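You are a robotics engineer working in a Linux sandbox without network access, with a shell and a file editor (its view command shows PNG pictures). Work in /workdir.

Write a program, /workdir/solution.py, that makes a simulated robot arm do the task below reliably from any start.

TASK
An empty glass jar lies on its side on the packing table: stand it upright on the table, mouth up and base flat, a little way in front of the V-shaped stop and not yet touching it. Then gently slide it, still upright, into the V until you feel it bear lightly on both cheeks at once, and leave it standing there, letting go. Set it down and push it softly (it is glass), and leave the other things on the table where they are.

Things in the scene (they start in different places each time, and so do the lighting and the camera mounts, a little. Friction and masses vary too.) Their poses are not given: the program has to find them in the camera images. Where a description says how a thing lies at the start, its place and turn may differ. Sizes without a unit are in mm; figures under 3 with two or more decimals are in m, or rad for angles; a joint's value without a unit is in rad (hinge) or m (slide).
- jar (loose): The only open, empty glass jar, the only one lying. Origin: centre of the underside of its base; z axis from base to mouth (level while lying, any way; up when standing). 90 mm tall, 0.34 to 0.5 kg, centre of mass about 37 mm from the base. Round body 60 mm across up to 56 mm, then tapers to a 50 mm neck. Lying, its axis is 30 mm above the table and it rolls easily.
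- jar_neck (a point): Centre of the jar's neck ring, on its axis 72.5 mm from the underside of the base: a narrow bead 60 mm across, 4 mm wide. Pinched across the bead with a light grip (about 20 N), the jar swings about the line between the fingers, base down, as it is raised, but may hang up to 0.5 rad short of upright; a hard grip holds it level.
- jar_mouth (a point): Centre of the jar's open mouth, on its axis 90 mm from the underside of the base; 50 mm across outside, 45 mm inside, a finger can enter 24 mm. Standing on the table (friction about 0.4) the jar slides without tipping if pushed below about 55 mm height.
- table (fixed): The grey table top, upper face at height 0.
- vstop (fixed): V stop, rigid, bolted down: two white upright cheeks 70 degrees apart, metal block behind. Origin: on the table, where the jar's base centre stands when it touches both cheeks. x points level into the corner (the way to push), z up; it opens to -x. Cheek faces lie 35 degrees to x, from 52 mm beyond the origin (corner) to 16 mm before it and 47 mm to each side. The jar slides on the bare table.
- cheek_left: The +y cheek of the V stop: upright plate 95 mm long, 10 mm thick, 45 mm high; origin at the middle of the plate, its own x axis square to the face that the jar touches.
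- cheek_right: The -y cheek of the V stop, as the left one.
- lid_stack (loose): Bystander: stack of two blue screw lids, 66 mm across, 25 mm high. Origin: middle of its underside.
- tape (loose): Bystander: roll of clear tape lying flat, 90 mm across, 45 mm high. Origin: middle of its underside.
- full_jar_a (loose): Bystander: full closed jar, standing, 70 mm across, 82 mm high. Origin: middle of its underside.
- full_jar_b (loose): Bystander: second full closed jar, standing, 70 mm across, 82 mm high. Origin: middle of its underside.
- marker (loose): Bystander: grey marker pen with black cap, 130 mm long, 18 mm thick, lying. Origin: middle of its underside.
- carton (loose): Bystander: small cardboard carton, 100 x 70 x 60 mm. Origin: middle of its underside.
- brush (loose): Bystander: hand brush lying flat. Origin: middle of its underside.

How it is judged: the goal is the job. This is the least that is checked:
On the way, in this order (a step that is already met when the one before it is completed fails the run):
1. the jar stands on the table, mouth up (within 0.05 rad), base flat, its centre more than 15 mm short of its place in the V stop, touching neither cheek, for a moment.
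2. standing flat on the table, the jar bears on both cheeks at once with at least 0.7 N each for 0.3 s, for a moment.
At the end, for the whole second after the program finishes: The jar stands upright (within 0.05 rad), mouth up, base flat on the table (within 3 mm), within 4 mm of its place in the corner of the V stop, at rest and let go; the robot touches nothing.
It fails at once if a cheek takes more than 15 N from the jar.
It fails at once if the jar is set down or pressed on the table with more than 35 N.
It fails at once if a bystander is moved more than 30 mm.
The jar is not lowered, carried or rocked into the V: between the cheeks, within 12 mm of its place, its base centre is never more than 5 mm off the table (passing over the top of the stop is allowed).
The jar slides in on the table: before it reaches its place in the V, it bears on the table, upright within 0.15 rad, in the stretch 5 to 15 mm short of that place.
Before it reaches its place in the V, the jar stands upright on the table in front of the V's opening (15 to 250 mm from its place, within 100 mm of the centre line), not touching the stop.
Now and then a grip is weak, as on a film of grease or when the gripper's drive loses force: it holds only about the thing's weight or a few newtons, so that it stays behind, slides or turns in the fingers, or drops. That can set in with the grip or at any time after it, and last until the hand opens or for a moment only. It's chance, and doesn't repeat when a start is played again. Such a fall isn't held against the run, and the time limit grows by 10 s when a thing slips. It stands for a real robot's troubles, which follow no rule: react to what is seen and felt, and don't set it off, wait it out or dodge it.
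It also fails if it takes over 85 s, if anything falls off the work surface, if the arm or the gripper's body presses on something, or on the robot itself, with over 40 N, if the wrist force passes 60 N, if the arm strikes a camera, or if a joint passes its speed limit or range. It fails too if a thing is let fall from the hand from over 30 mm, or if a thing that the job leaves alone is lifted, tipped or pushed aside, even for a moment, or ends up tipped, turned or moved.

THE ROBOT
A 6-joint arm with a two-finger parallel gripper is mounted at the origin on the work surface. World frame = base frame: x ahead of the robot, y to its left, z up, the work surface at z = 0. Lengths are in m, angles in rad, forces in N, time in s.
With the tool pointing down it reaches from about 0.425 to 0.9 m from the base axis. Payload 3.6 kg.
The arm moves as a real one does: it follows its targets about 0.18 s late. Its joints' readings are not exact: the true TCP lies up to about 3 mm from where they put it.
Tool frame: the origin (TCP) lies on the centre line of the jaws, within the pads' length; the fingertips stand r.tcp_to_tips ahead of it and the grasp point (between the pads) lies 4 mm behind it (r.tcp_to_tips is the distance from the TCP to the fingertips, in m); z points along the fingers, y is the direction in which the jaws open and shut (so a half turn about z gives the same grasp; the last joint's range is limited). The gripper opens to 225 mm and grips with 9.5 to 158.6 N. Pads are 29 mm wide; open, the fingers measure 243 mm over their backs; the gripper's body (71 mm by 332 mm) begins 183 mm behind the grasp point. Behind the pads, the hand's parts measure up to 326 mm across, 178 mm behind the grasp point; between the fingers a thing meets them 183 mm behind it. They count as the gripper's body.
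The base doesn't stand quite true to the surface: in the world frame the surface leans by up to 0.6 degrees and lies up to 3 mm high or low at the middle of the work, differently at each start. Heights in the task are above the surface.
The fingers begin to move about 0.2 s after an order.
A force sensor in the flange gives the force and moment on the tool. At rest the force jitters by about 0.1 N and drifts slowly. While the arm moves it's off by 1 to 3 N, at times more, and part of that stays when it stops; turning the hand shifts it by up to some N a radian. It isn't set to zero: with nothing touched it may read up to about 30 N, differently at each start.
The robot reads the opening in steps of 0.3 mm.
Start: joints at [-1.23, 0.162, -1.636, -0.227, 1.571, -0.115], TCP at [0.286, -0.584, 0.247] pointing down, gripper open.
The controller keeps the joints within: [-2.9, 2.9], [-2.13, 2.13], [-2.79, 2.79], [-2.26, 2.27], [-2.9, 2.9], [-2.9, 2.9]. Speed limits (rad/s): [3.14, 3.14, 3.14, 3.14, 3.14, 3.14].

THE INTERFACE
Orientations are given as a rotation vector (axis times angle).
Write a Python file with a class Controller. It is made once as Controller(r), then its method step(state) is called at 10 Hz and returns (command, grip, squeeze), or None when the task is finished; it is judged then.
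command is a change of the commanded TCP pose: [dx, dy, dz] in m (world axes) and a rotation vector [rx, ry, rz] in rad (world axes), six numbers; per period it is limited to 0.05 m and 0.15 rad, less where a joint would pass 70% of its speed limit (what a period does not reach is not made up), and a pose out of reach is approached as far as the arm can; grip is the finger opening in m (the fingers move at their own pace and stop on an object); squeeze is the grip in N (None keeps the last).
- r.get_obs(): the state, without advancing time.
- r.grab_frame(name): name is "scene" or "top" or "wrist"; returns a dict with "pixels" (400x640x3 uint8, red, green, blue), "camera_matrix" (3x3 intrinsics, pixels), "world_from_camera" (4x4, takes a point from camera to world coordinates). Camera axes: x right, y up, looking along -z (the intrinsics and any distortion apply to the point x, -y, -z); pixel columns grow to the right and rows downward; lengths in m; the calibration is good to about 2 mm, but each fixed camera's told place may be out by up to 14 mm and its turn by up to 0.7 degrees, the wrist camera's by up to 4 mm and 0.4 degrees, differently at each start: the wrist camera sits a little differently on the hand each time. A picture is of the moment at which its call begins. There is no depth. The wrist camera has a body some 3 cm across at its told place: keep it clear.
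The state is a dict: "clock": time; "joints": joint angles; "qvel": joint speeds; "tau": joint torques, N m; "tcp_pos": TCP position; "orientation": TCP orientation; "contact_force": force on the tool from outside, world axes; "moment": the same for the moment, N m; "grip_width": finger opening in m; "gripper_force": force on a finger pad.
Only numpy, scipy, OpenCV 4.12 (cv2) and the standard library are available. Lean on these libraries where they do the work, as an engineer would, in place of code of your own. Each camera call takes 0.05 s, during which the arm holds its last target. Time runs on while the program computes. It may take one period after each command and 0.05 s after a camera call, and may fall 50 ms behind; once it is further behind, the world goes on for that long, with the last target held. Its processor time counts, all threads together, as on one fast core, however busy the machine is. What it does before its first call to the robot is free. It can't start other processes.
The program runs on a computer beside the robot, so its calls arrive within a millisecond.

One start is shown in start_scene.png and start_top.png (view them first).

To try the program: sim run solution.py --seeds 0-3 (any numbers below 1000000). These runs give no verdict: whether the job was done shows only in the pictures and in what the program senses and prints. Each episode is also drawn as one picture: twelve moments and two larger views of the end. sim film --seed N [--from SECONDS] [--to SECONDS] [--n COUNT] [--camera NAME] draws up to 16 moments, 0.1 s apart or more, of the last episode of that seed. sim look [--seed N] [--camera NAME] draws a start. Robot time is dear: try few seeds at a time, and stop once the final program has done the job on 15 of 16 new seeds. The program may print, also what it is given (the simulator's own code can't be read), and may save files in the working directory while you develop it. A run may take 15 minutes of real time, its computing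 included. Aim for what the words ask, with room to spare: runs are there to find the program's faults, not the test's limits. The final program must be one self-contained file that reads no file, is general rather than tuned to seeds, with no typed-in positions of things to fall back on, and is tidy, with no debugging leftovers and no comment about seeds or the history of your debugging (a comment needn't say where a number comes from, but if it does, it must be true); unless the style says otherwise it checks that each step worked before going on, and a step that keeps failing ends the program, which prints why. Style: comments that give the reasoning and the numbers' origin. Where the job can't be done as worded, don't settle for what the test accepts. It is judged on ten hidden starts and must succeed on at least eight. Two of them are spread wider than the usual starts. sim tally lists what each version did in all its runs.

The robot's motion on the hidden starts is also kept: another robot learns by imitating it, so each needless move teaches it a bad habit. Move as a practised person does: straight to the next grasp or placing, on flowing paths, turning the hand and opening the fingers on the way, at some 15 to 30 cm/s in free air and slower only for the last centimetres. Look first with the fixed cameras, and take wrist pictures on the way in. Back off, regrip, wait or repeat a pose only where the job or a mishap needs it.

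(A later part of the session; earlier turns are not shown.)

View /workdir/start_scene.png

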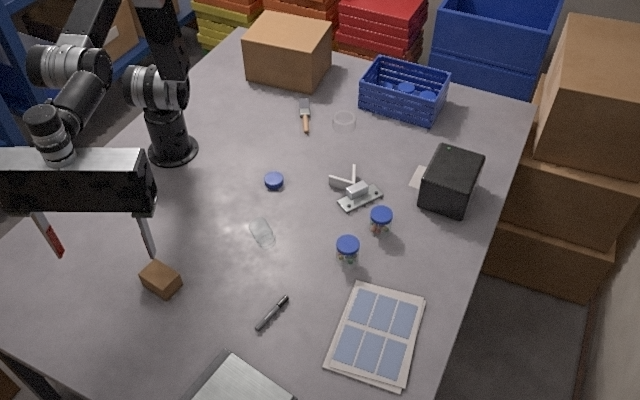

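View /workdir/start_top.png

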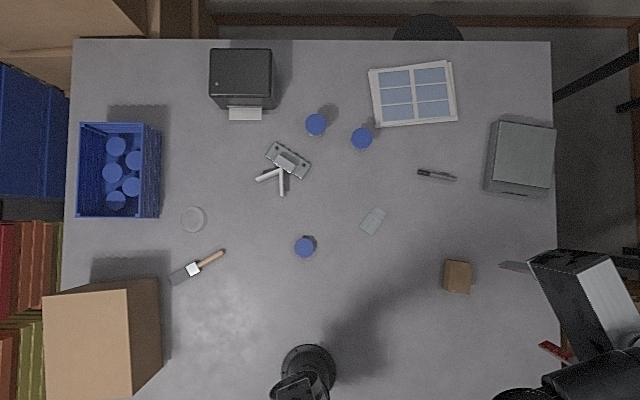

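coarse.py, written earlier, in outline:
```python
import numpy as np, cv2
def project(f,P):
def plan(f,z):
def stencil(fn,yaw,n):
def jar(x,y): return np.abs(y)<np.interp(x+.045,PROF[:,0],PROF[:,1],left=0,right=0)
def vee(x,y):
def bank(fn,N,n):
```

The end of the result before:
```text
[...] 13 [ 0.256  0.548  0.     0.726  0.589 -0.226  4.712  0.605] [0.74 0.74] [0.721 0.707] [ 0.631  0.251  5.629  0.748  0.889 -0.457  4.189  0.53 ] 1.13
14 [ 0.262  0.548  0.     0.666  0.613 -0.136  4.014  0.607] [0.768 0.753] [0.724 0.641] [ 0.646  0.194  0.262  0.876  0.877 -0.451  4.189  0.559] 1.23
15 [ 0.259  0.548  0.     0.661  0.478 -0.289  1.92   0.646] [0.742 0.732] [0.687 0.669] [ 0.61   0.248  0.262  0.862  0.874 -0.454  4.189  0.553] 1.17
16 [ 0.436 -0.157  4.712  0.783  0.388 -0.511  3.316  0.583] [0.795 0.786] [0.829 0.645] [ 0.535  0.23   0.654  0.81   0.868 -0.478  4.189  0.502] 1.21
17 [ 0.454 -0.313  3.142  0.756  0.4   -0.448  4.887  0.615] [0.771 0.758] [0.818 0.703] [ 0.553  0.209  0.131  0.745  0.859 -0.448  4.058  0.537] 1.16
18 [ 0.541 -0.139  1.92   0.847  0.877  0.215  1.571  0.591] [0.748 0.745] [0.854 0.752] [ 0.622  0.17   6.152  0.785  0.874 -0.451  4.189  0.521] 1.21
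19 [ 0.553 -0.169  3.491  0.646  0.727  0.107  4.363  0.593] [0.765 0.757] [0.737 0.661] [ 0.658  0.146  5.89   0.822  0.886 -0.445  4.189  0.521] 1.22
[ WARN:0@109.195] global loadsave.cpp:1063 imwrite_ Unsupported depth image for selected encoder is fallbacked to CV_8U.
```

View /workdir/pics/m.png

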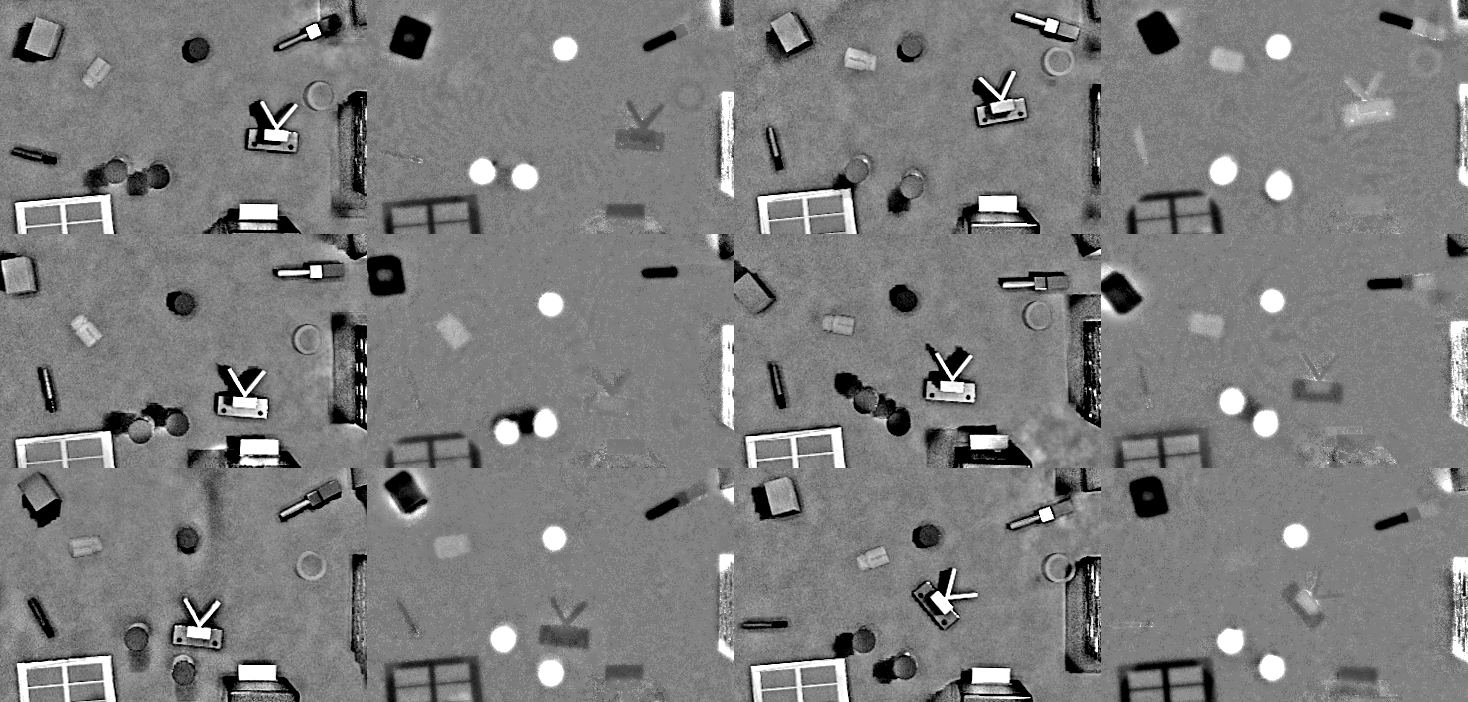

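```bash
cd /workdir; cat > ex1.py <<'E'
import numpy as np, pickle, glob, cv2
from scipy.spatial.transform import Rotation as Rot
from coarse import *
BJ=bank(jar,36,22);BV=bank(vee,48,24)
def down(yaw): return Rot.from_euler('z',yaw)*Rot.from_euler('x',np.pi)
def wrap(a): return (a+np.pi)%(2*np.pi)-np.pi
class Controller:
    def __init__(s,r):
        s.r=r;s.log=[];s.fr=[];s.n=len(glob.glob('data/e_*.pkl'));s.g=s.run();s.grip=.225;s.sq=20
    def step(s,st):
        s.st=st
        try: d=next(s.g)
        except StopIteration:
            pickle.dump((s.log,s.fr),open('data/e_%03d.pkl'%s.n,'wb'));return None
        s.log.append(dict(st,cmd=s.p.copy(),tag=s.tag))
        return d,s.grip,s.sq
    def snap(s,c='wrist'):
        o=s.r.get_obs();f=s.r.grab_frame(c);s.fr.append(dict(f,obs=o,tag=s.tag,cam=c))
    def go(s,p,yaw,n,snap=0):
        p0,y0=s.p.copy(),s.yaw
        for i in range(1,n+1):
            u=i/n;u=u*u*(3-2*u);q=p0+(np.array(p)-p0)*u;y=y0+(yaw-y0)*u
            d=np.r_[q-s.p,0,0,y-s.yaw];s.p,s.yaw=q,y
            yield d
            if snap and i%snap==0: s.snap()
    def wait(s,n):
        for i in range(n): yield np.zeros(6)
    def run(s):
        s.tag='a';f=s.r.grab_frame('top');s.p=s.st['tcp_pos'].copy()
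        R=Rot.from_rotvec(s.st['orientation']).as_matrix();s.yaw=np.arctan2(R[1,0],R[0,0])
        D=plan(f,.03);F=D.mean(2)+2*(D[...,1]-D[...,0])
        bad=cv2.dilate(((np.abs(D).max(2)>.3)).astype('u1'),np.ones((7,7)))>0
        F[bad]=0;F=cv2.GaussianBlur(F,(0,0),.8);F[:,-40:]=0
        j=search(F,BJ,.01)[0];v=search(plan(f,.045).min(2).clip(-0.05,1),BV,.05)[0];print(j,v)
        yaw=s.yaw+wrap(2*(j[2]-s.yaw))/2
        s.grip=.1
        yield from s.go([j[0],j[1],.14],yaw,22,4)
        yield from s.go([j[0],j[1],.08],yaw,8,4)
        yield from s.wait(4);s.snap()
        s.tag='b';vy=wrap(v[2]);e=np.array([np.cos(vy),np.sin(vy)]);q=np.array(v[:2])-.08*e
        yield from s.go([*q,.12],vy-np.pi/2,20,4)
        yield from s.go([*q,.075],vy-np.pi/2,8,4)
        yield from s.wait(4);s.snap()
        s.tag='c';s.grip=.066
        yield from s.go([*(q-.02*e),.018],s.yaw,10)
        yield from s.wait(5);f0=s.st['contact_force'][2];s.tag='d'
        for i in range(70):
            yield from s.go(s.p-[0,0,.0003],s.yaw,1)
            if s.st['contact_force'][2]-f0>6:break
        yield from s.wait(8);s.snap()
        yield from s.go(s.p+[0,0,.03],s.yaw,6)
E
sim run ex1.py --seeds 0-0; sim run ex1.py --seeds 1-1
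cat > v.py <<'E'
import pickle,sys,cv2,numpy as np
np.set_printoptions(precision=2,suppress=True,linewidth=200)
log,fr=pickle.load(open(sys.argv[1],'rb'))
for l in log: print('%.2f'%l['clock'],l['tag'],l['cmd']*1e3,(l['tcp_pos']-l['cmd'])*1e3,l['contact_force']-log[0]['contact_force'],'%.1f'%(l['grip_width']*1e3),'%.1f'%l['gripper_force'])
E
python3 v.py data/e_000.pkl
python3 -c "
import pickle,cv2,numpy as np
r=[]
for n in (0,1):
  log,fr=pickle.load(open('data/e_%03d.pkl'%n,'rb'))
  r+=[fr[i]['pixels'][...,::-1] for i in (2,4,7,10,12,15)]
cv2.imwrite('pics/m.png',np.vstack([np.hstack(r[i:i+3]) for i in range(0,12,3)]))"
```

View /workdir/pics/m.png

```text
seed 0: stopped at 0.00 s: the program stopped with an error, or used up its computing time (0.0 s)
  peaks (forces smoothed over 0.04 s; joint_speed as a share of its limit): {'wrist_N': 0.0, 'joint_speed': 0.0}
  printed:
    Traceback (most recent call last):
      File "/workdir/ex1.py", line 3, in <module>
        from coarse import *
    ModuleNotFoundError: No module named 'coarse'
1 run
seed 1: stopped at 0.00 s: the program stopped with an error, or used up its computing time (0.0 s)
  peaks (forces smoothed over 0.04 s; joint_speed as a share of its limit): {'wrist_N': 0.0, 'joint_speed': 0.0}
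  printed:
    Traceback (most recent call last):
      File "/workdir/ex1.py", line 3, in <module>
        from coarse import *
    ModuleNotFoundError: No module named 'coarse'
1 run
Traceback (most recent call last):
  File "/workdir/v.py", line 3, in <module>
    log,fr=pickle.load(open(sys.argv[1],'rb'))
                       ~~~~^^^^^^^^^^^^^^^^^^
FileNotFoundError: [Errno 2] No such file or directory: 'data/e_000.pkl'
Traceback (most recent call last):
  File "<string>", line 5, in <module>
    log,fr=pickle.load(open('data/e_%03d.pkl'%n,'rb'))
                       ~~~~^^^^^^^^^^^^^^^^^^^^^^^^^^
FileNotFoundError: [Errno 2] No such file or directory: 'data/e_000.pkl'
```

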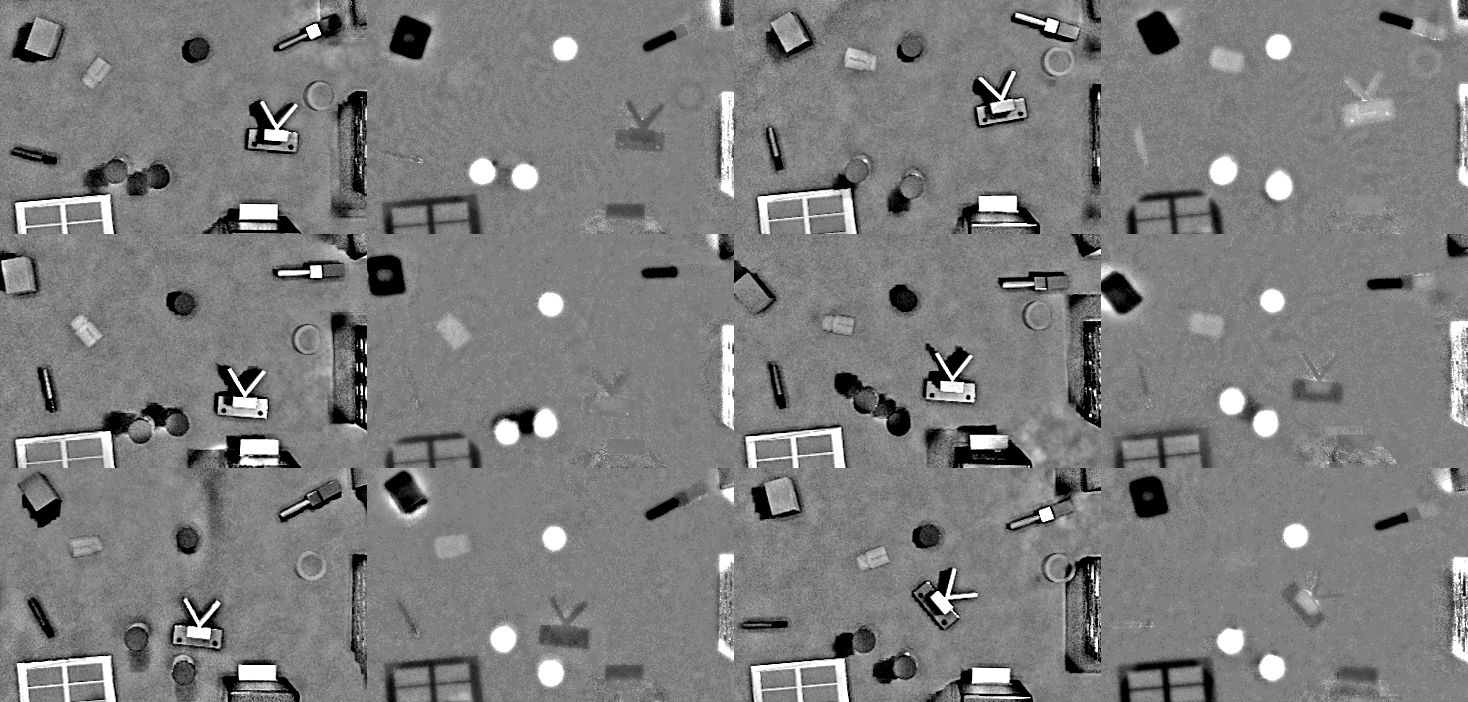

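```bash
cd /workdir; (sed '/^if __name__/,$d' coarse.py; grep -v 'from coarse' ex1.py) > ex1b.py
sim run ex1b.py --seeds 0-0; sim run ex1b.py --seeds 1-1
python3 v.py data/e_000.pkl
python3 -c "
import pickle,cv2,numpy as np
r=[]
for n in (0,1):
  log,fr=pickle.load(open('data/e_%03d.pkl'%n,'rb'))
  r+=[fr[i]['pixels'][...,::-1] for i in (2,4,7,10,12,15)]
cv2.imwrite('pics/m.png',np.vstack([np.hstack(r[i:i+3]) for i in range(0,12,3)]))"
```

View /workdir/pics/m.png

```text
seed 0: ran (15.2 s, 0.7 s of it while the program computed)
  peaks (forces smoothed over 0.04 s; joint_speed as a share of its limit): {'wrist_N': 26.05, 'joint_speed': 0.49}
  printed:
    (np.float64(0.4720000000000002), np.float64(-0.2619999999999998), np.float64(5.585053606381854), np.float32(0.7816129)) (np.float64(0.5890000000000003), np.float64(0.2780000000000007), np.float64(6.152285613280012), np.float32(0.80239606))
seed 0 drawn, picture: /workdir/pics/film_23_0.png
1 run
seed 1: ran (16.04 s, 0.64 s of it while the program computed)
  peaks (forces smoothed over 0.04 s; joint_speed as a share of its limit): {'wrist_N': 47.39, 'joint_speed': 0.28}
  printed:
    (np.float64(0.42700000000000016), np.float64(-0.1719999999999997), np.float64(1.3962634015954636), np.float32(0.8697281)) (np.float64(0.5050000000000002), np.float64(0.23900000000000066), np.float64(0.1308996938995747), np.float32(0.83706))
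seed 1 drawn, picture: /workdir/pics/film_24_1.png
1 run
0.00 a [ 287.15 -581.47  245.42] [-1.12 -1.93  0.64] [0. 0. 0.] 224.9 0.0
0.85 a [ 290.36 -575.92  243.59] [-4.34 -7.49  2.49] [ 0.   -0.13  0.26] 224.9 0.0
0.95 a [ 295.46 -567.1   240.68] [ -9.33 -16.08   5.35] [-1.12 -2.06  1.16] 224.9 0.0
1.05 a [ 302.24 -555.39  236.81] [-14.33 -23.94   7.86] [-0.86 -1.05  0.67] 216.6 0.0
1.15 a [ 310.48 -541.14  232.11] [-18.3  -31.33  10.4 ] [-0.22 -1.07  0.55] 203.6 0.0
1.30 a [ 319.98 -524.72  226.69] [-19.86 -34.58  11.72] [-2.08 -1.25  0.48] 183.4 0.0
1.40 a [ 330.53 -506.49  220.68] [-24.06 -42.28  14.39] [-1.01  0.38  0.12] 170.1 0.0
1.50 a [ 341.92 -486.81  214.18] [-27.1  -47.8   16.25] [-0.56  0.41  0.49] 156.5 0.0
1.60 a [ 353.93 -466.05  207.33] [-29.42 -52.05  17.71] [-0.96  0.67  0.98] 142.9 0.0
1.75 a [ 366.37 -444.55  200.24] [-27.92 -49.34  16.77] [-1.51  0.17 -0.02] 122.7 0.0
1.85 a [ 379.01 -422.7   193.03] [-30.99 -55.02  18.71] [-0.8  -1.28  0.1 ] 109.1 0.0
1.95 a [ 391.66 -400.85  185.82] [-32.34 -57.51  19.51] [ 0.04 -0.61 -0.32] 101.1 0.0
2.05 a [ 404.09 -379.36  178.72] [-32.57 -58.06  19.68] [ 0.02 -0.    0.63] 100.3 0.0
2.20 a [ 416.11 -358.59  171.87] [-28.59 -50.57  17.13] [-3.96 -1.07  0.54] 100.0 0.0
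2.30 a [ 427.5  -338.91  165.38] [-29.78 -52.93  17.98] [-2.66  0.58  1.59] 100.0 0.0
2.40 a [ 438.05 -320.68  159.36] [-29.11 -51.73  17.53] [-2.39 -0.41 -0.78] 100.0 0.0
2.50 a [ 447.55 -304.26  153.94] [-27.26 -48.45  16.4 ] [-3.16 -0.05 -0.34] 100.0 0.0
2.65 a [ 455.79 -290.01  149.24] [-21.6  -37.99  13.03] [-2.56 -0.34 -0.09] 100.0 0.0
2.75 a [ 462.57 -278.3   145.38] [-20.03 -36.13  13.5 ] [-2.32  0.81 -1.22] 100.0 0.0
2.85 a [ 467.67 -269.49  142.47] [-16.57 -31.1   13.49] [-2.35 -0.8   1.71] 100.0 0.0
2.95 a [ 470.88 -263.93  140.64] [-12.38 -23.85  11.04] [-2.18  0.64  0.93] 100.0 0.0
3.10 a [ 472. -262.  140.] [ -6.22 -11.9    5.68] [-2.47  1.18  0.31] 100.0 0.0
3.20 a [ 472.   -262.    137.42] [-3.09 -6.26  5.81] [-3.39 -0.14 -0.02] 100.0 0.0
3.30 a [ 472.   -262.    130.63] [-1.13 -2.71 10.88] [-3.08  0.15  0.3 ] 100.0 0.0
3.40 a [ 472.   -262.    121.02] [-0.16 -1.23 18.24] [-3.74 -0.24  1.62] 100.0 0.0
3.50 a [ 472. -262.  110.] [ 0.21 -0.73 24.49] [-2.99  0.5   0.97] 100.0 0.0
3.60 a [ 472.   -262.     98.98] [ 0.26 -0.57 27.78] [-3.98  0.14  0.12] 100.0 0.0
3.75 a [ 472.   -262.     89.38] [-0.01 -0.3  24.46] [-3.49  0.17  0.31] 100.0 0.0
3.85 a [ 472.   -262.     82.58] [ 0.2  -0.46 22.88] [-2.67 -0.28  1.11] 100.0 0.0
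3.95 a [ 472. -262.   80.] [ 0.14 -0.36 16.21] [-3.4   0.45 -0.32] 100.0 0.0
4.05 a [ 472. -262.   80.] [-0.03 -0.23  8.29] [-3.23 -0.02 -0.45] 100.0 0.0
4.20 a [ 472. -262.   80.] [-0.04 -0.22  2.14] [-3.12 -0.13  0.15] 100.0 0.0
4.30 a [ 472. -262.   80.] [ 0.09 -0.3   1.07] [-3.12 -0.07  0.37] 100.0 0.0
4.40 a [ 472. -262.   80.] [ 0.16 -0.36  0.78] [-3.59  0.06  0.36] 100.0 0.0
4.50 b [ 472.27 -258.01   80.29] [-0.1  -4.38  0.4 ] [-3.21  0.01  0.3 ] 100.0 0.0
4.65 b [ 473.06 -246.59   81.12] [ -0.86 -15.41  -0.62] [-3.12 -0.68  0.52] 100.0 0.0
4.75 b [ 474.29 -228.56   82.43] [ -2.2  -30.56  -3.07] [-3.81 -2.74  1.7 ] 100.0 0.0
4.85 b [ 475.92 -204.75   84.16] [ -3.74 -46.42  -5.94] [-3.27 -3.12 -0.95] 100.0 0.0
4.95 b [ 477.89 -175.99   86.25] [ -4.11 -61.82  -6.78] [-2.69 -2.05 -0.09] 100.0 0.0
5.10 b [ 480.14 -143.1    88.64] [ -3.13 -69.79  -6.22] [-4.48 -2.   -1.65] 100.0 0.0
5.20 b [ 482.62 -106.91   91.27] [ -3.3  -84.94  -6.79] [-2.24 -4.34 -1.31] 100.0 0.0
5.30 b [485.26 -68.24  94.08] [ -3.71 -95.33  -7.56] [-0.97 -2.84 -0.74] 100.0 0.0
5.40 b [488.03 -27.92  97.01] [  -3.81 -102.52   -8.06] [-3.03  0.19 -2.19] 100.0 0.0
5.55 b [490.84  13.22 100.  ] [ -3.46 -96.13  -7.57] [-1.28 -1.09  2.18] 100.0 0.0
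5.65 b [493.66  54.37 102.99] [  -4.12 -105.23   -8.47] [-1.   -2.08  2.13] 100.0 0.0
5.75 b [496.42  94.69 105.92] [  -7.47 -107.54  -11.55] [-0.27 -2.31  0.13] 100.0 0.0
5.85 b [499.07 133.36 108.73] [  -9.17 -106.55  -12.31] [ 0.87 -1.52 -2.08] 100.0 0.0
6.00 b [501.54 169.55 111.36] [ -7.25 -90.92  -8.3 ] [ 2.9  -0.45  1.87] 100.0 0.0
6.10 b [503.8  202.44 113.75] [ -7.52 -92.19  -8.26] [ 2.49 -0.86  1.15] 100.0 0.0
6.20 b [505.77 231.2  115.84] [ -6.99 -86.84  -7.74] [ 1.83 -1.21  1.1 ] 100.0 0.0
6.30 b [507.4  255.   117.57] [ -6.36 -77.14  -7.  ] [ 0.97 -2.73  0.48] 100.0 0.0
6.45 b [508.63 273.03 118.88] [ -5.33 -55.08  -5.39] [ 3.   -0.87 -0.19] 100.0 0.0
6.55 b [509.41 284.45 119.71] [ -4.96 -45.53  -4.81] [ 1.61 -2.96 -0.34] 100.0 0.0
6.65 b [509.68 288.44 120.  ] [ -3.99 -30.28  -3.68] [ 4.98 -1.18  0.01] 100.0 0.0
6.75 b [509.68 288.44 118.07] [ -3.07 -15.46  -0.63] [ 3.99 -0.72  0.59] 100.0 0.0
6.90 b [509.68 288.44 112.97] [-2.19 -4.23  5.42] [ 3.39 -1.33  1.75] 100.0 0.0
7.00 b [509.68 288.44 105.76] [-1.54 -1.9  12.14] [ 4.32 -1.53  2.04] 100.0 0.0
7.10 b [509.68 288.44  97.5 ] [-1.74 -1.34 17.21] [ 2.9  -2.15 -0.4 ] 100.0 0.0
7.20 b [509.68 288.44  89.24] [ 2.51  0.55 23.46] [ 4.76 -1.44  3.04] 100.0 0.0
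7.35 b [509.68 288.44  82.03] [ 1.63  0.25 20.07] [ 4.59 -2.15  1.2 ] 100.0 0.0
7.45 b [509.68 288.44  76.93] [ 1.07  0.11 18.15] [ 3.82 -1.26  0.73] 100.0 0.0
7.55 b [509.68 288.44  75.  ] [ 0.63 -0.04 12.74] [ 4.63 -1.69  0.05] 100.0 0.0
7.65 b [509.68 288.44  75.  ] [ 0.26 -0.21  6.58] [ 3.53 -2.35 -0.4 ] 100.0 0.0
7.80 b [509.68 288.44  75.  ] [ 0.1  -0.27  1.81] [ 4.32 -1.55  0.03] 100.0 0.0
7.90 b [509.68 288.44  75.  ] [ 0.17 -0.21  0.99] [ 4.07 -1.73  0.55] 100.0 0.0
8.00 b [509.68 288.44  75.  ] [ 0.18 -0.18  0.73] [ 4.1  -1.95  0.58] 100.0 0.0
8.10 c [509.13 288.52  73.4 ] [ 0.75 -0.27  2.26] [ 4.38 -1.72  0.79] 100.0 0.0
8.25 c [507.62 288.71  69.07] [ 2.24 -0.47  6.46] [ 4.28 -2.19  1.11] 100.0 0.0
8.35 c [505.4  289.01  62.69] [ 4.19 -0.79 11.82] [ 3.91 -2.62  1.82] 100.0 0.0
8.45 c [502.7  289.36  54.94] [ 5.86 -0.9  16.68] [ 3.59 -2.52  2.09] 91.7 0.0
8.55 c [499.77 289.75  46.5 ] [ 7.03 -1.02 20.09] [ 4.37 -2.75  1.25] 78.7 0.0
8.65 c [496.84 290.13  38.06] [ 7.57 -1.13 21.75] [ 4.16 -3.74  0.12] 68.1 0.0
8.75 c [494.14 290.49  30.31] [ 7.54 -1.15 21.71] [ 5.17 -1.75  0.9 ] 66.2 0.0
8.85 c [491.92 290.78  23.93] [ 6.89 -1.11 19.87] [ 3.31 -1.64 -0.32] 65.9 0.0
8.95 c [490.41 290.98  19.6 ] [ 5.65 -0.96 16.32] [ 2.49 -2.91 -0.18] 65.9 0.0
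9.05 c [489.86 291.05  18.  ] [ 3.72 -0.72 10.94] [ 3.16 -2.8   0.24] 65.9 0.0
9.15 c [489.86 291.05  18.  ] [ 1.79 -0.51  5.55] [ 4.35 -1.99  0.08] 65.9 0.0
9.25 c [489.86 291.05  18.  ] [ 0.67 -0.37  2.38] [ 3.88 -2.08  0.19] 65.9 0.0
9.35 c [489.86 291.05  18.  ] [ 0.31 -0.27  1.15] [ 4.37 -2.07  0.32] 65.9 0.0
9.45 c [489.86 291.05  18.  ] [ 0.25 -0.19  0.8 ] [ 4.2 -2.   0.5] 65.9 0.0
9.55 c [489.86 291.05  18.  ] [ 0.25 -0.19  0.71] [ 4.27 -2.06  0.54] 65.9 0.0
9.65 d [489.86 291.05  17.7 ] [ 0.18 -0.19  0.91] [ 4.2  -2.33  0.67] 65.9 0.0
9.75 d [489.86 291.05  17.4 ] [ 0.17 -0.19  1.15] [ 4.07 -2.35  0.58] 65.9 0.0
9.85 d [489.86 291.05  17.1 ] [ 0.18 -0.24  1.29] [ 4.31 -2.15  0.89] 65.9 0.0
9.95 d [489.86 291.05  16.8 ] [ 0.12 -0.21  1.29] [ 4.16 -2.12  0.78] 65.9 0.0
10.05 d [489.86 291.05  16.5 ] [ 0.13 -0.22  1.31] [ 3.95 -2.15  0.54] 65.9 0.0
10.15 d [489.86 291.05  16.2 ] [ 0.12 -0.22  1.31] [ 4.22 -1.93  0.57] 65.9 0.0
10.25 d [489.86 291.05  15.9 ] [ 0.11 -0.23  1.29] [ 3.86 -2.1   0.84] 65.9 0.0
10.35 d [489.86 291.05  15.6 ] [ 0.1  -0.22  1.3 ] [ 4.2  -2.41  0.58] 65.9 0.0
10.45 d [489.86 291.05  15.3 ] [ 0.05 -0.26  1.25] [ 4.12 -1.92  0.51] 65.9 0.0
10.55 d [489.86 291.05  15.  ] [ 0.13 -0.23  1.33] [ 4.27 -1.99  0.73] 65.9 0.0
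10.65 d [489.86 291.05  14.7 ] [ 0.11 -0.23  1.3 ] [ 4.28 -2.14  0.92] 65.9 0.0
10.75 d [489.86 291.05  14.4 ] [ 0.07 -0.23  1.25] [ 3.85 -2.14  0.91] 65.9 0.0
10.85 d [489.86 291.05  14.1 ] [ 0.1  -0.25  1.3 ] [ 3.97 -2.13  0.64] 65.9 0.0
10.95 d [489.86 291.05  13.8 ] [ 0.08 -0.24  1.28] [ 4.19 -2.07  0.7 ] 65.9 0.0
11.05 d [489.86 291.05  13.5 ] [ 0.12 -0.23  1.3 ] [ 4.33 -1.94  0.63] 65.9 0.0
11.15 d [489.86 291.05  13.2 ] [ 0.07 -0.24  1.27] [ 3.84 -2.04  0.34] 65.9 0.0
11.25 d [489.86 291.05  12.9 ] [ 0.1  -0.24  1.29] [ 3.98 -2.08  0.5 ] 65.9 0.0
11.35 d [489.86 291.05  12.6 ] [ 0.09 -0.22  1.3 ] [ 3.69 -2.11  0.44] 65.9 0.0
11.45 d [489.86 291.05  12.3 ] [ 0.11 -0.24  1.3 ] [ 3.8  -2.09  0.25] 65.9 0.0
11.55 d [489.86 291.05  12.  ] [ 0.1  -0.26  1.27] [ 4.09 -1.85  0.5 ] 65.9 0.0
11.65 d [489.86 291.05  11.7 ] [ 0.08 -0.24  1.27] [ 4.01 -1.86  0.75] 65.9 0.0
11.75 d [489.86 291.05  11.4 ] [ 0.09 -0.23  1.29] [ 4.12 -2.38  0.59] 65.9 0.0
11.85 d [489.86 291.05  11.1 ] [ 0.08 -0.24  1.29] [ 4.   -2.17  0.6 ] 65.9 0.0
11.95 d [489.86 291.05  10.8 ] [ 0.09 -0.19  1.29] [ 4.49 -2.16  0.23] 65.9 0.0
12.05 d [489.86 291.05  10.5 ] [ 0.1  -0.24  1.29] [ 4.01 -2.04  0.23] 65.9 0.0
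12.15 d [489.86 291.05  10.2 ] [ 0.12 -0.21  1.32] [ 4.4  -2.1   0.43] 65.9 0.0
12.25 d [489.86 291.05   9.9 ] [ 0.11 -0.23  1.3 ] [ 4.2  -1.81  0.49] 65.9 0.0
12.35 d [489.86 291.05   9.6 ] [ 0.11 -0.22  1.31] [ 4.23 -1.83  0.42] 65.9 0.0
12.45 d [489.86 291.05   9.6 ] [ 0.13 -0.25  1.06] [-0.78 -4.73 10.  ] 65.9 4.7
12.55 d [489.86 291.05   9.6 ] [ 0.16 -0.21  1.04] [-5.51 -7.91 19.42] 66.2 9.4
12.65 d [489.86 291.05   9.6 ] [ 0.2  -0.18  1.04] [-6.69 -8.83 21.81] 66.2 10.6
12.75 d [489.86 291.05   9.6 ] [ 0.19 -0.2   1.04] [-7.24 -9.18 22.45] 66.2 10.9
12.85 d [489.86 291.05   9.6 ] [ 0.23 -0.22  1.04] [-7.28 -9.19 22.51] 66.2 11.0
12.95 d [489.86 291.05   9.6 ] [ 0.2  -0.19  1.04] [-7.43 -9.21 22.47] 66.2 11.0
13.05 d [489.86 291.05   9.6 ] [ 0.21 -0.21  1.07] [-7.31 -9.26 22.57] 66.2 11.0
13.15 d [489.86 291.05   9.6 ] [ 0.22 -0.22  1.05] [-7.14 -9.29 22.56] 66.2 11.0
13.25 d [489.86 291.05  11.82] [ 0.19 -0.19 -1.19] [-7.27 -9.24 22.67] 66.2 11.0
13.40 d [489.86 291.05  17.38] [ 0.21 -0.22 -6.74] [-7.35 -9.23 22.59] 66.2 11.0
13.50 d [489.86 291.05  24.6 ] [  0.18  -0.21 -13.98] [-7.23 -9.27 22.53] 66.2 11.0
13.60 d [489.86 291.05  31.82] [ -2.05  -1.14 -20.83] [ 4.85 -1.64 -1.24] 65.9 0.0
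13.70 d [489.86 291.05  37.38] [ -4.42  -2.18 -22.31] [ 3.35 -2.5  -1.92] 65.9 0.0
13.80 d [489.86 291.05  39.6 ] [ -2.71  -1.44 -15.88] [ 3.44 -3.23  1.09] 65.9 0.0
```

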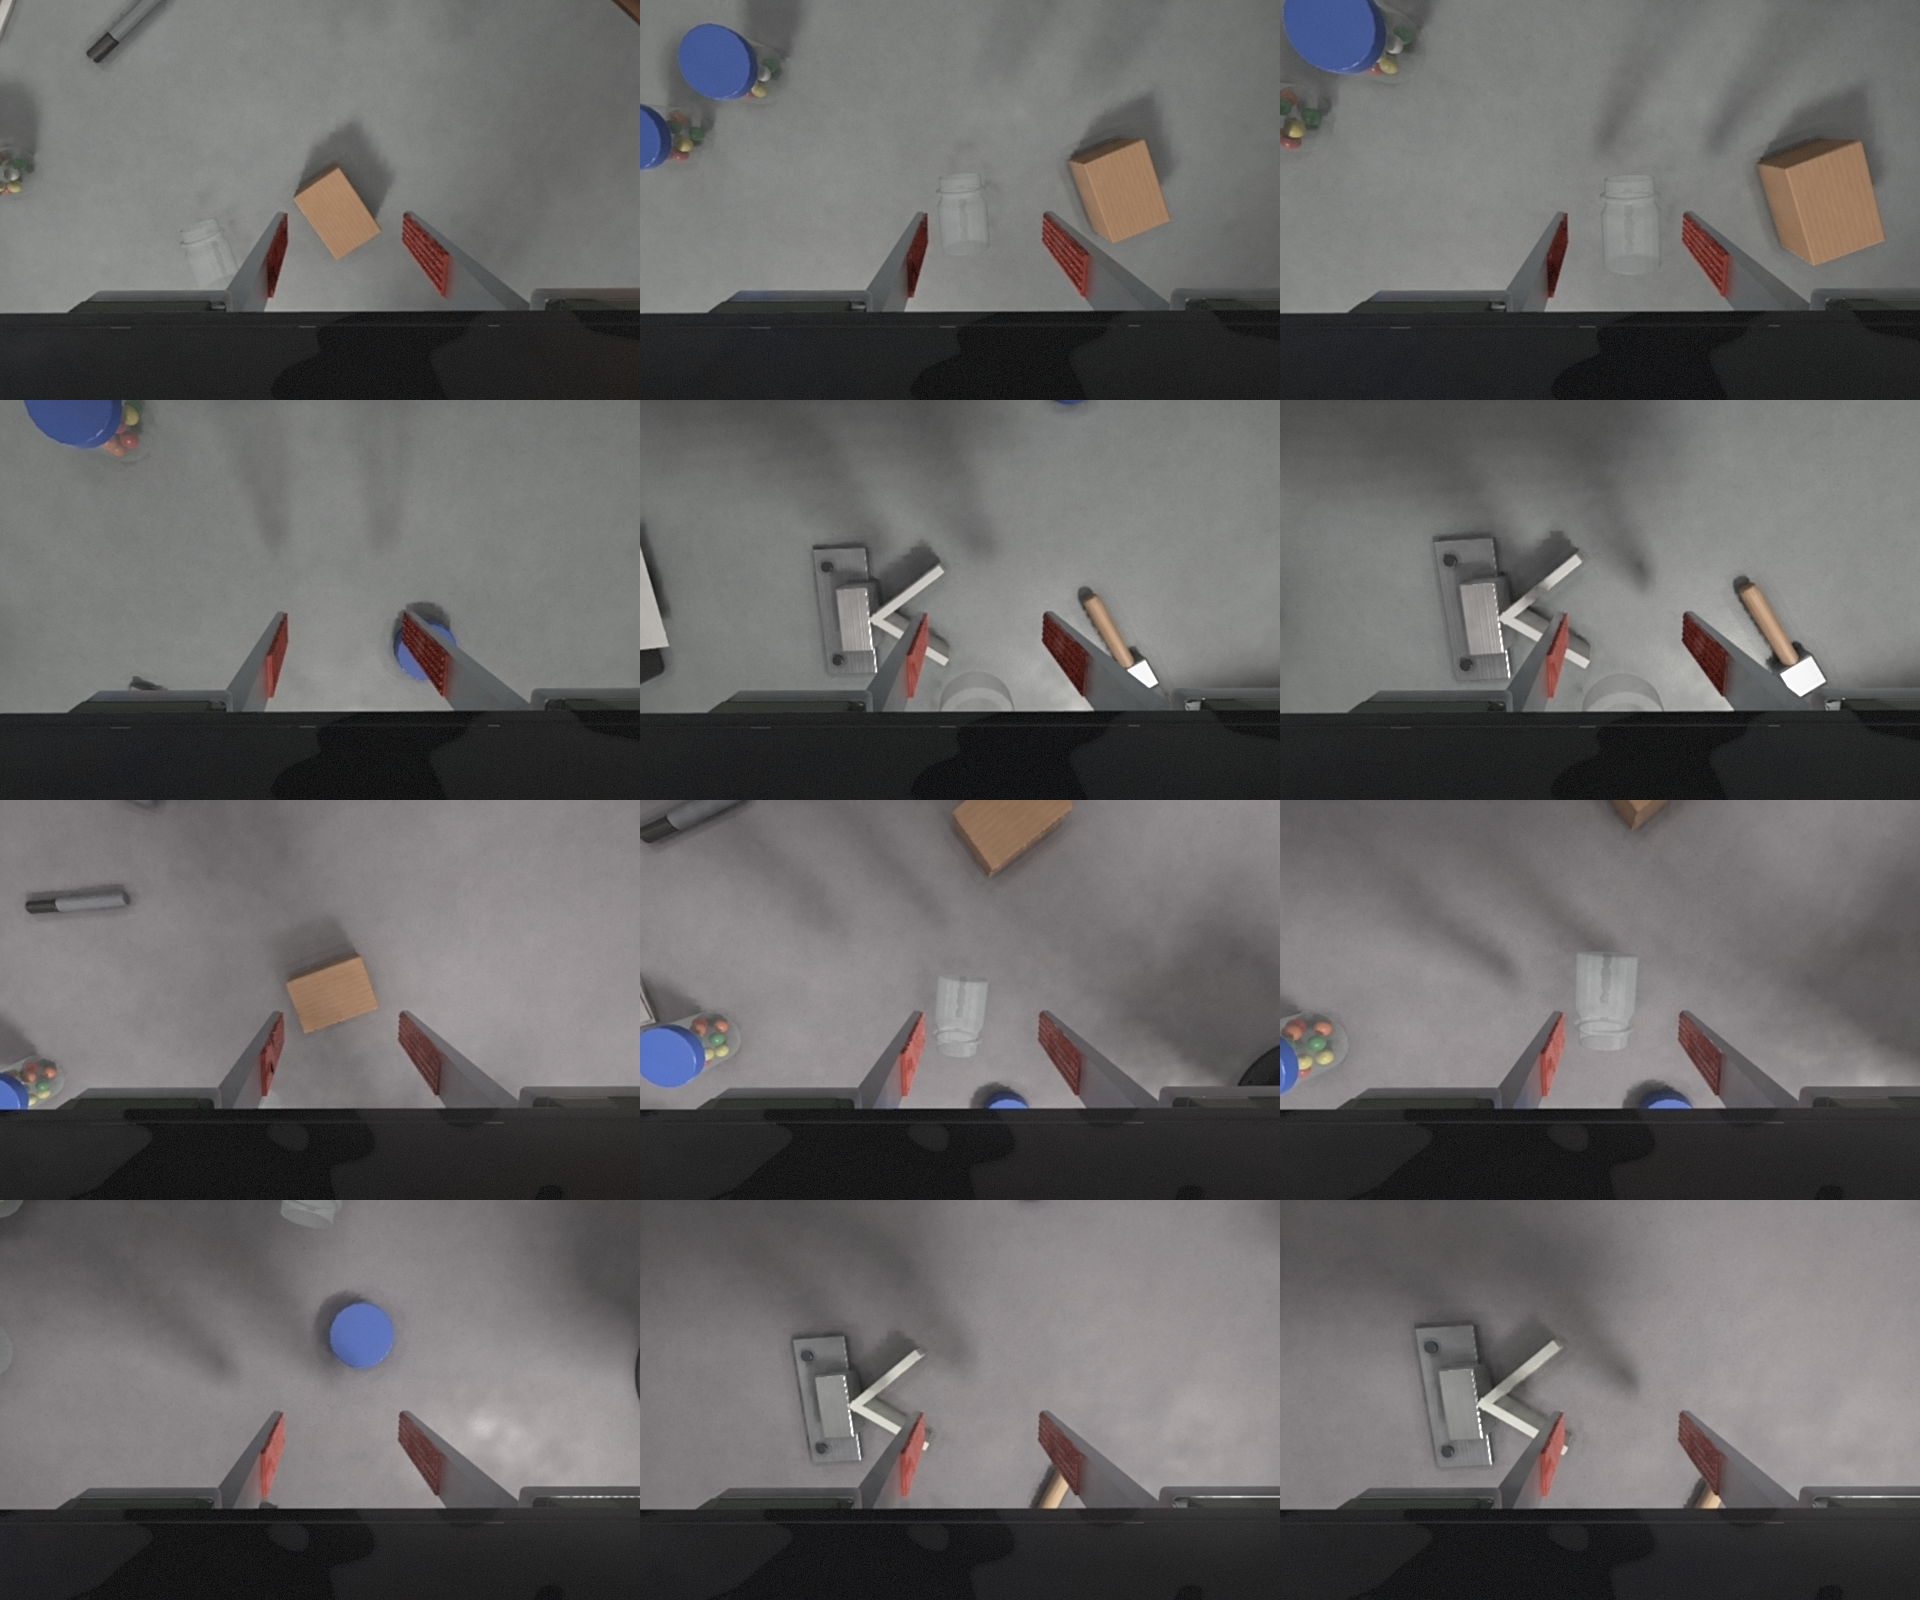

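```bash
cd /workdir; python3 -c "
import pickle,cv2,numpy as np
r=[]
for n in (0,1):
  log,fr=pickle.load(open('data/e_%03d.pkl'%n,'rb'))
  a=fr[7]['pixels'][135:285,265:415,::-1].astype('f4');a=np.clip((a-np.median(a.reshape(-1,3),0))*4+110,0,255).astype('u1')
  b=fr[15]['pixels'][125:275,125:325,::-1];c=fr[16]['pixels'][125:275,65:265,::-1]
  r.append(cv2.resize(np.hstack([a,b,c]),None,fx=3.5,fy=3.5,interpolation=cv2.INTER_CUBIC))
cv2.imwrite('pics/m.png',np.vstack(r))"; python3 v.py data/e_001.pkl | tail -22
```

View /workdir/pics/m.png

View /workdir/pics/film_24_1.png

```text
12.49 d [405.86 225.95   9.  ] [ 0.08 -0.24  1.32] [-1.5  -0.82  1.07] 65.9 0.0
12.59 d [405.86 225.95   8.7 ] [ 0.05 -0.25  1.3 ] [-1.28 -0.36  0.92] 65.9 0.0
12.69 d [405.86 225.95   8.4 ] [ 0.1  -0.25  1.33] [-1.65 -0.54  1.27] 65.9 0.0
12.79 d [405.86 225.95   8.1 ] [ 0.11 -0.23  1.33] [-1.69 -0.66  1.  ] 65.9 0.0
12.89 d [405.86 225.95   7.8 ] [ 0.09 -0.25  1.32] [-1.31 -0.75  0.71] 65.9 0.0
12.99 d [405.86 225.95   7.5 ] [ 0.08 -0.23  1.32] [-1.19 -0.83  0.91] 65.9 0.0
13.09 d [405.86 225.95   7.2 ] [ 0.08 -0.23  1.31] [-1.31 -0.4   0.65] 65.9 0.0
13.19 d [405.86 225.95   6.9 ] [ 0.12 -0.24  1.34] [-1.57 -0.73  0.68] 65.9 0.0
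13.29 d [405.86 225.95   6.9 ] [ 0.19 -0.19  1.22] [-11.96  -5.28  22.87] 66.2 11.0
13.39 d [405.86 225.95   6.9 ] [ 0.24 -0.2   1.16] [-18.86  -8.18  36.64] 66.2 17.9
13.49 d [405.86 225.95   6.9 ] [ 0.3  -0.19  1.19] [-21.25  -8.56  40.91] 66.2 20.0
13.59 d [405.86 225.95   6.9 ] [ 0.32 -0.2   1.18] [-21.61  -9.    42.28] 66.2 20.5
13.69 d [405.86 225.95   6.9 ] [ 0.29 -0.18  1.17] [-21.87  -8.92  42.39] 66.2 20.7
13.79 d [405.86 225.95   6.9 ] [ 0.29 -0.2   1.17] [-21.86  -8.83  42.27] 66.2 20.7
13.89 d [405.86 225.95   6.9 ] [ 0.29 -0.17  1.18] [-21.87  -9.    42.29] 66.2 20.7
13.99 d [405.86 225.95   6.9 ] [ 0.3  -0.19  1.18] [-21.77  -9.01  42.47] 66.2 20.7
14.09 d [405.86 225.95   9.12] [ 0.31 -0.19 -1.05] [-22.13  -9.06  42.59] 66.2 20.7
14.24 d [405.86 225.95  14.68] [ 0.3  -0.19 -6.6 ] [-22.05  -8.81  42.45] 66.2 20.7
14.34 d [405.86 225.95  21.9 ] [  0.21  -0.24 -13.73] [-6.66 -2.27 17.25] 66.2 8.3
14.44 d [405.86 225.95  29.12] [ -3.41  -1.55 -20.59] [-2.95 -0.31 -2.81] 65.9 0.0
14.54 d [405.86 225.95  34.68] [ -4.34  -1.9  -21.02] [-1.4  -0.07 -0.51] 65.9 0.0
14.64 d [405.86 225.95  36.9 ] [ -3.29  -1.49 -15.88] [-1.19 -0.3   0.9 ] 65.9 0.0
```

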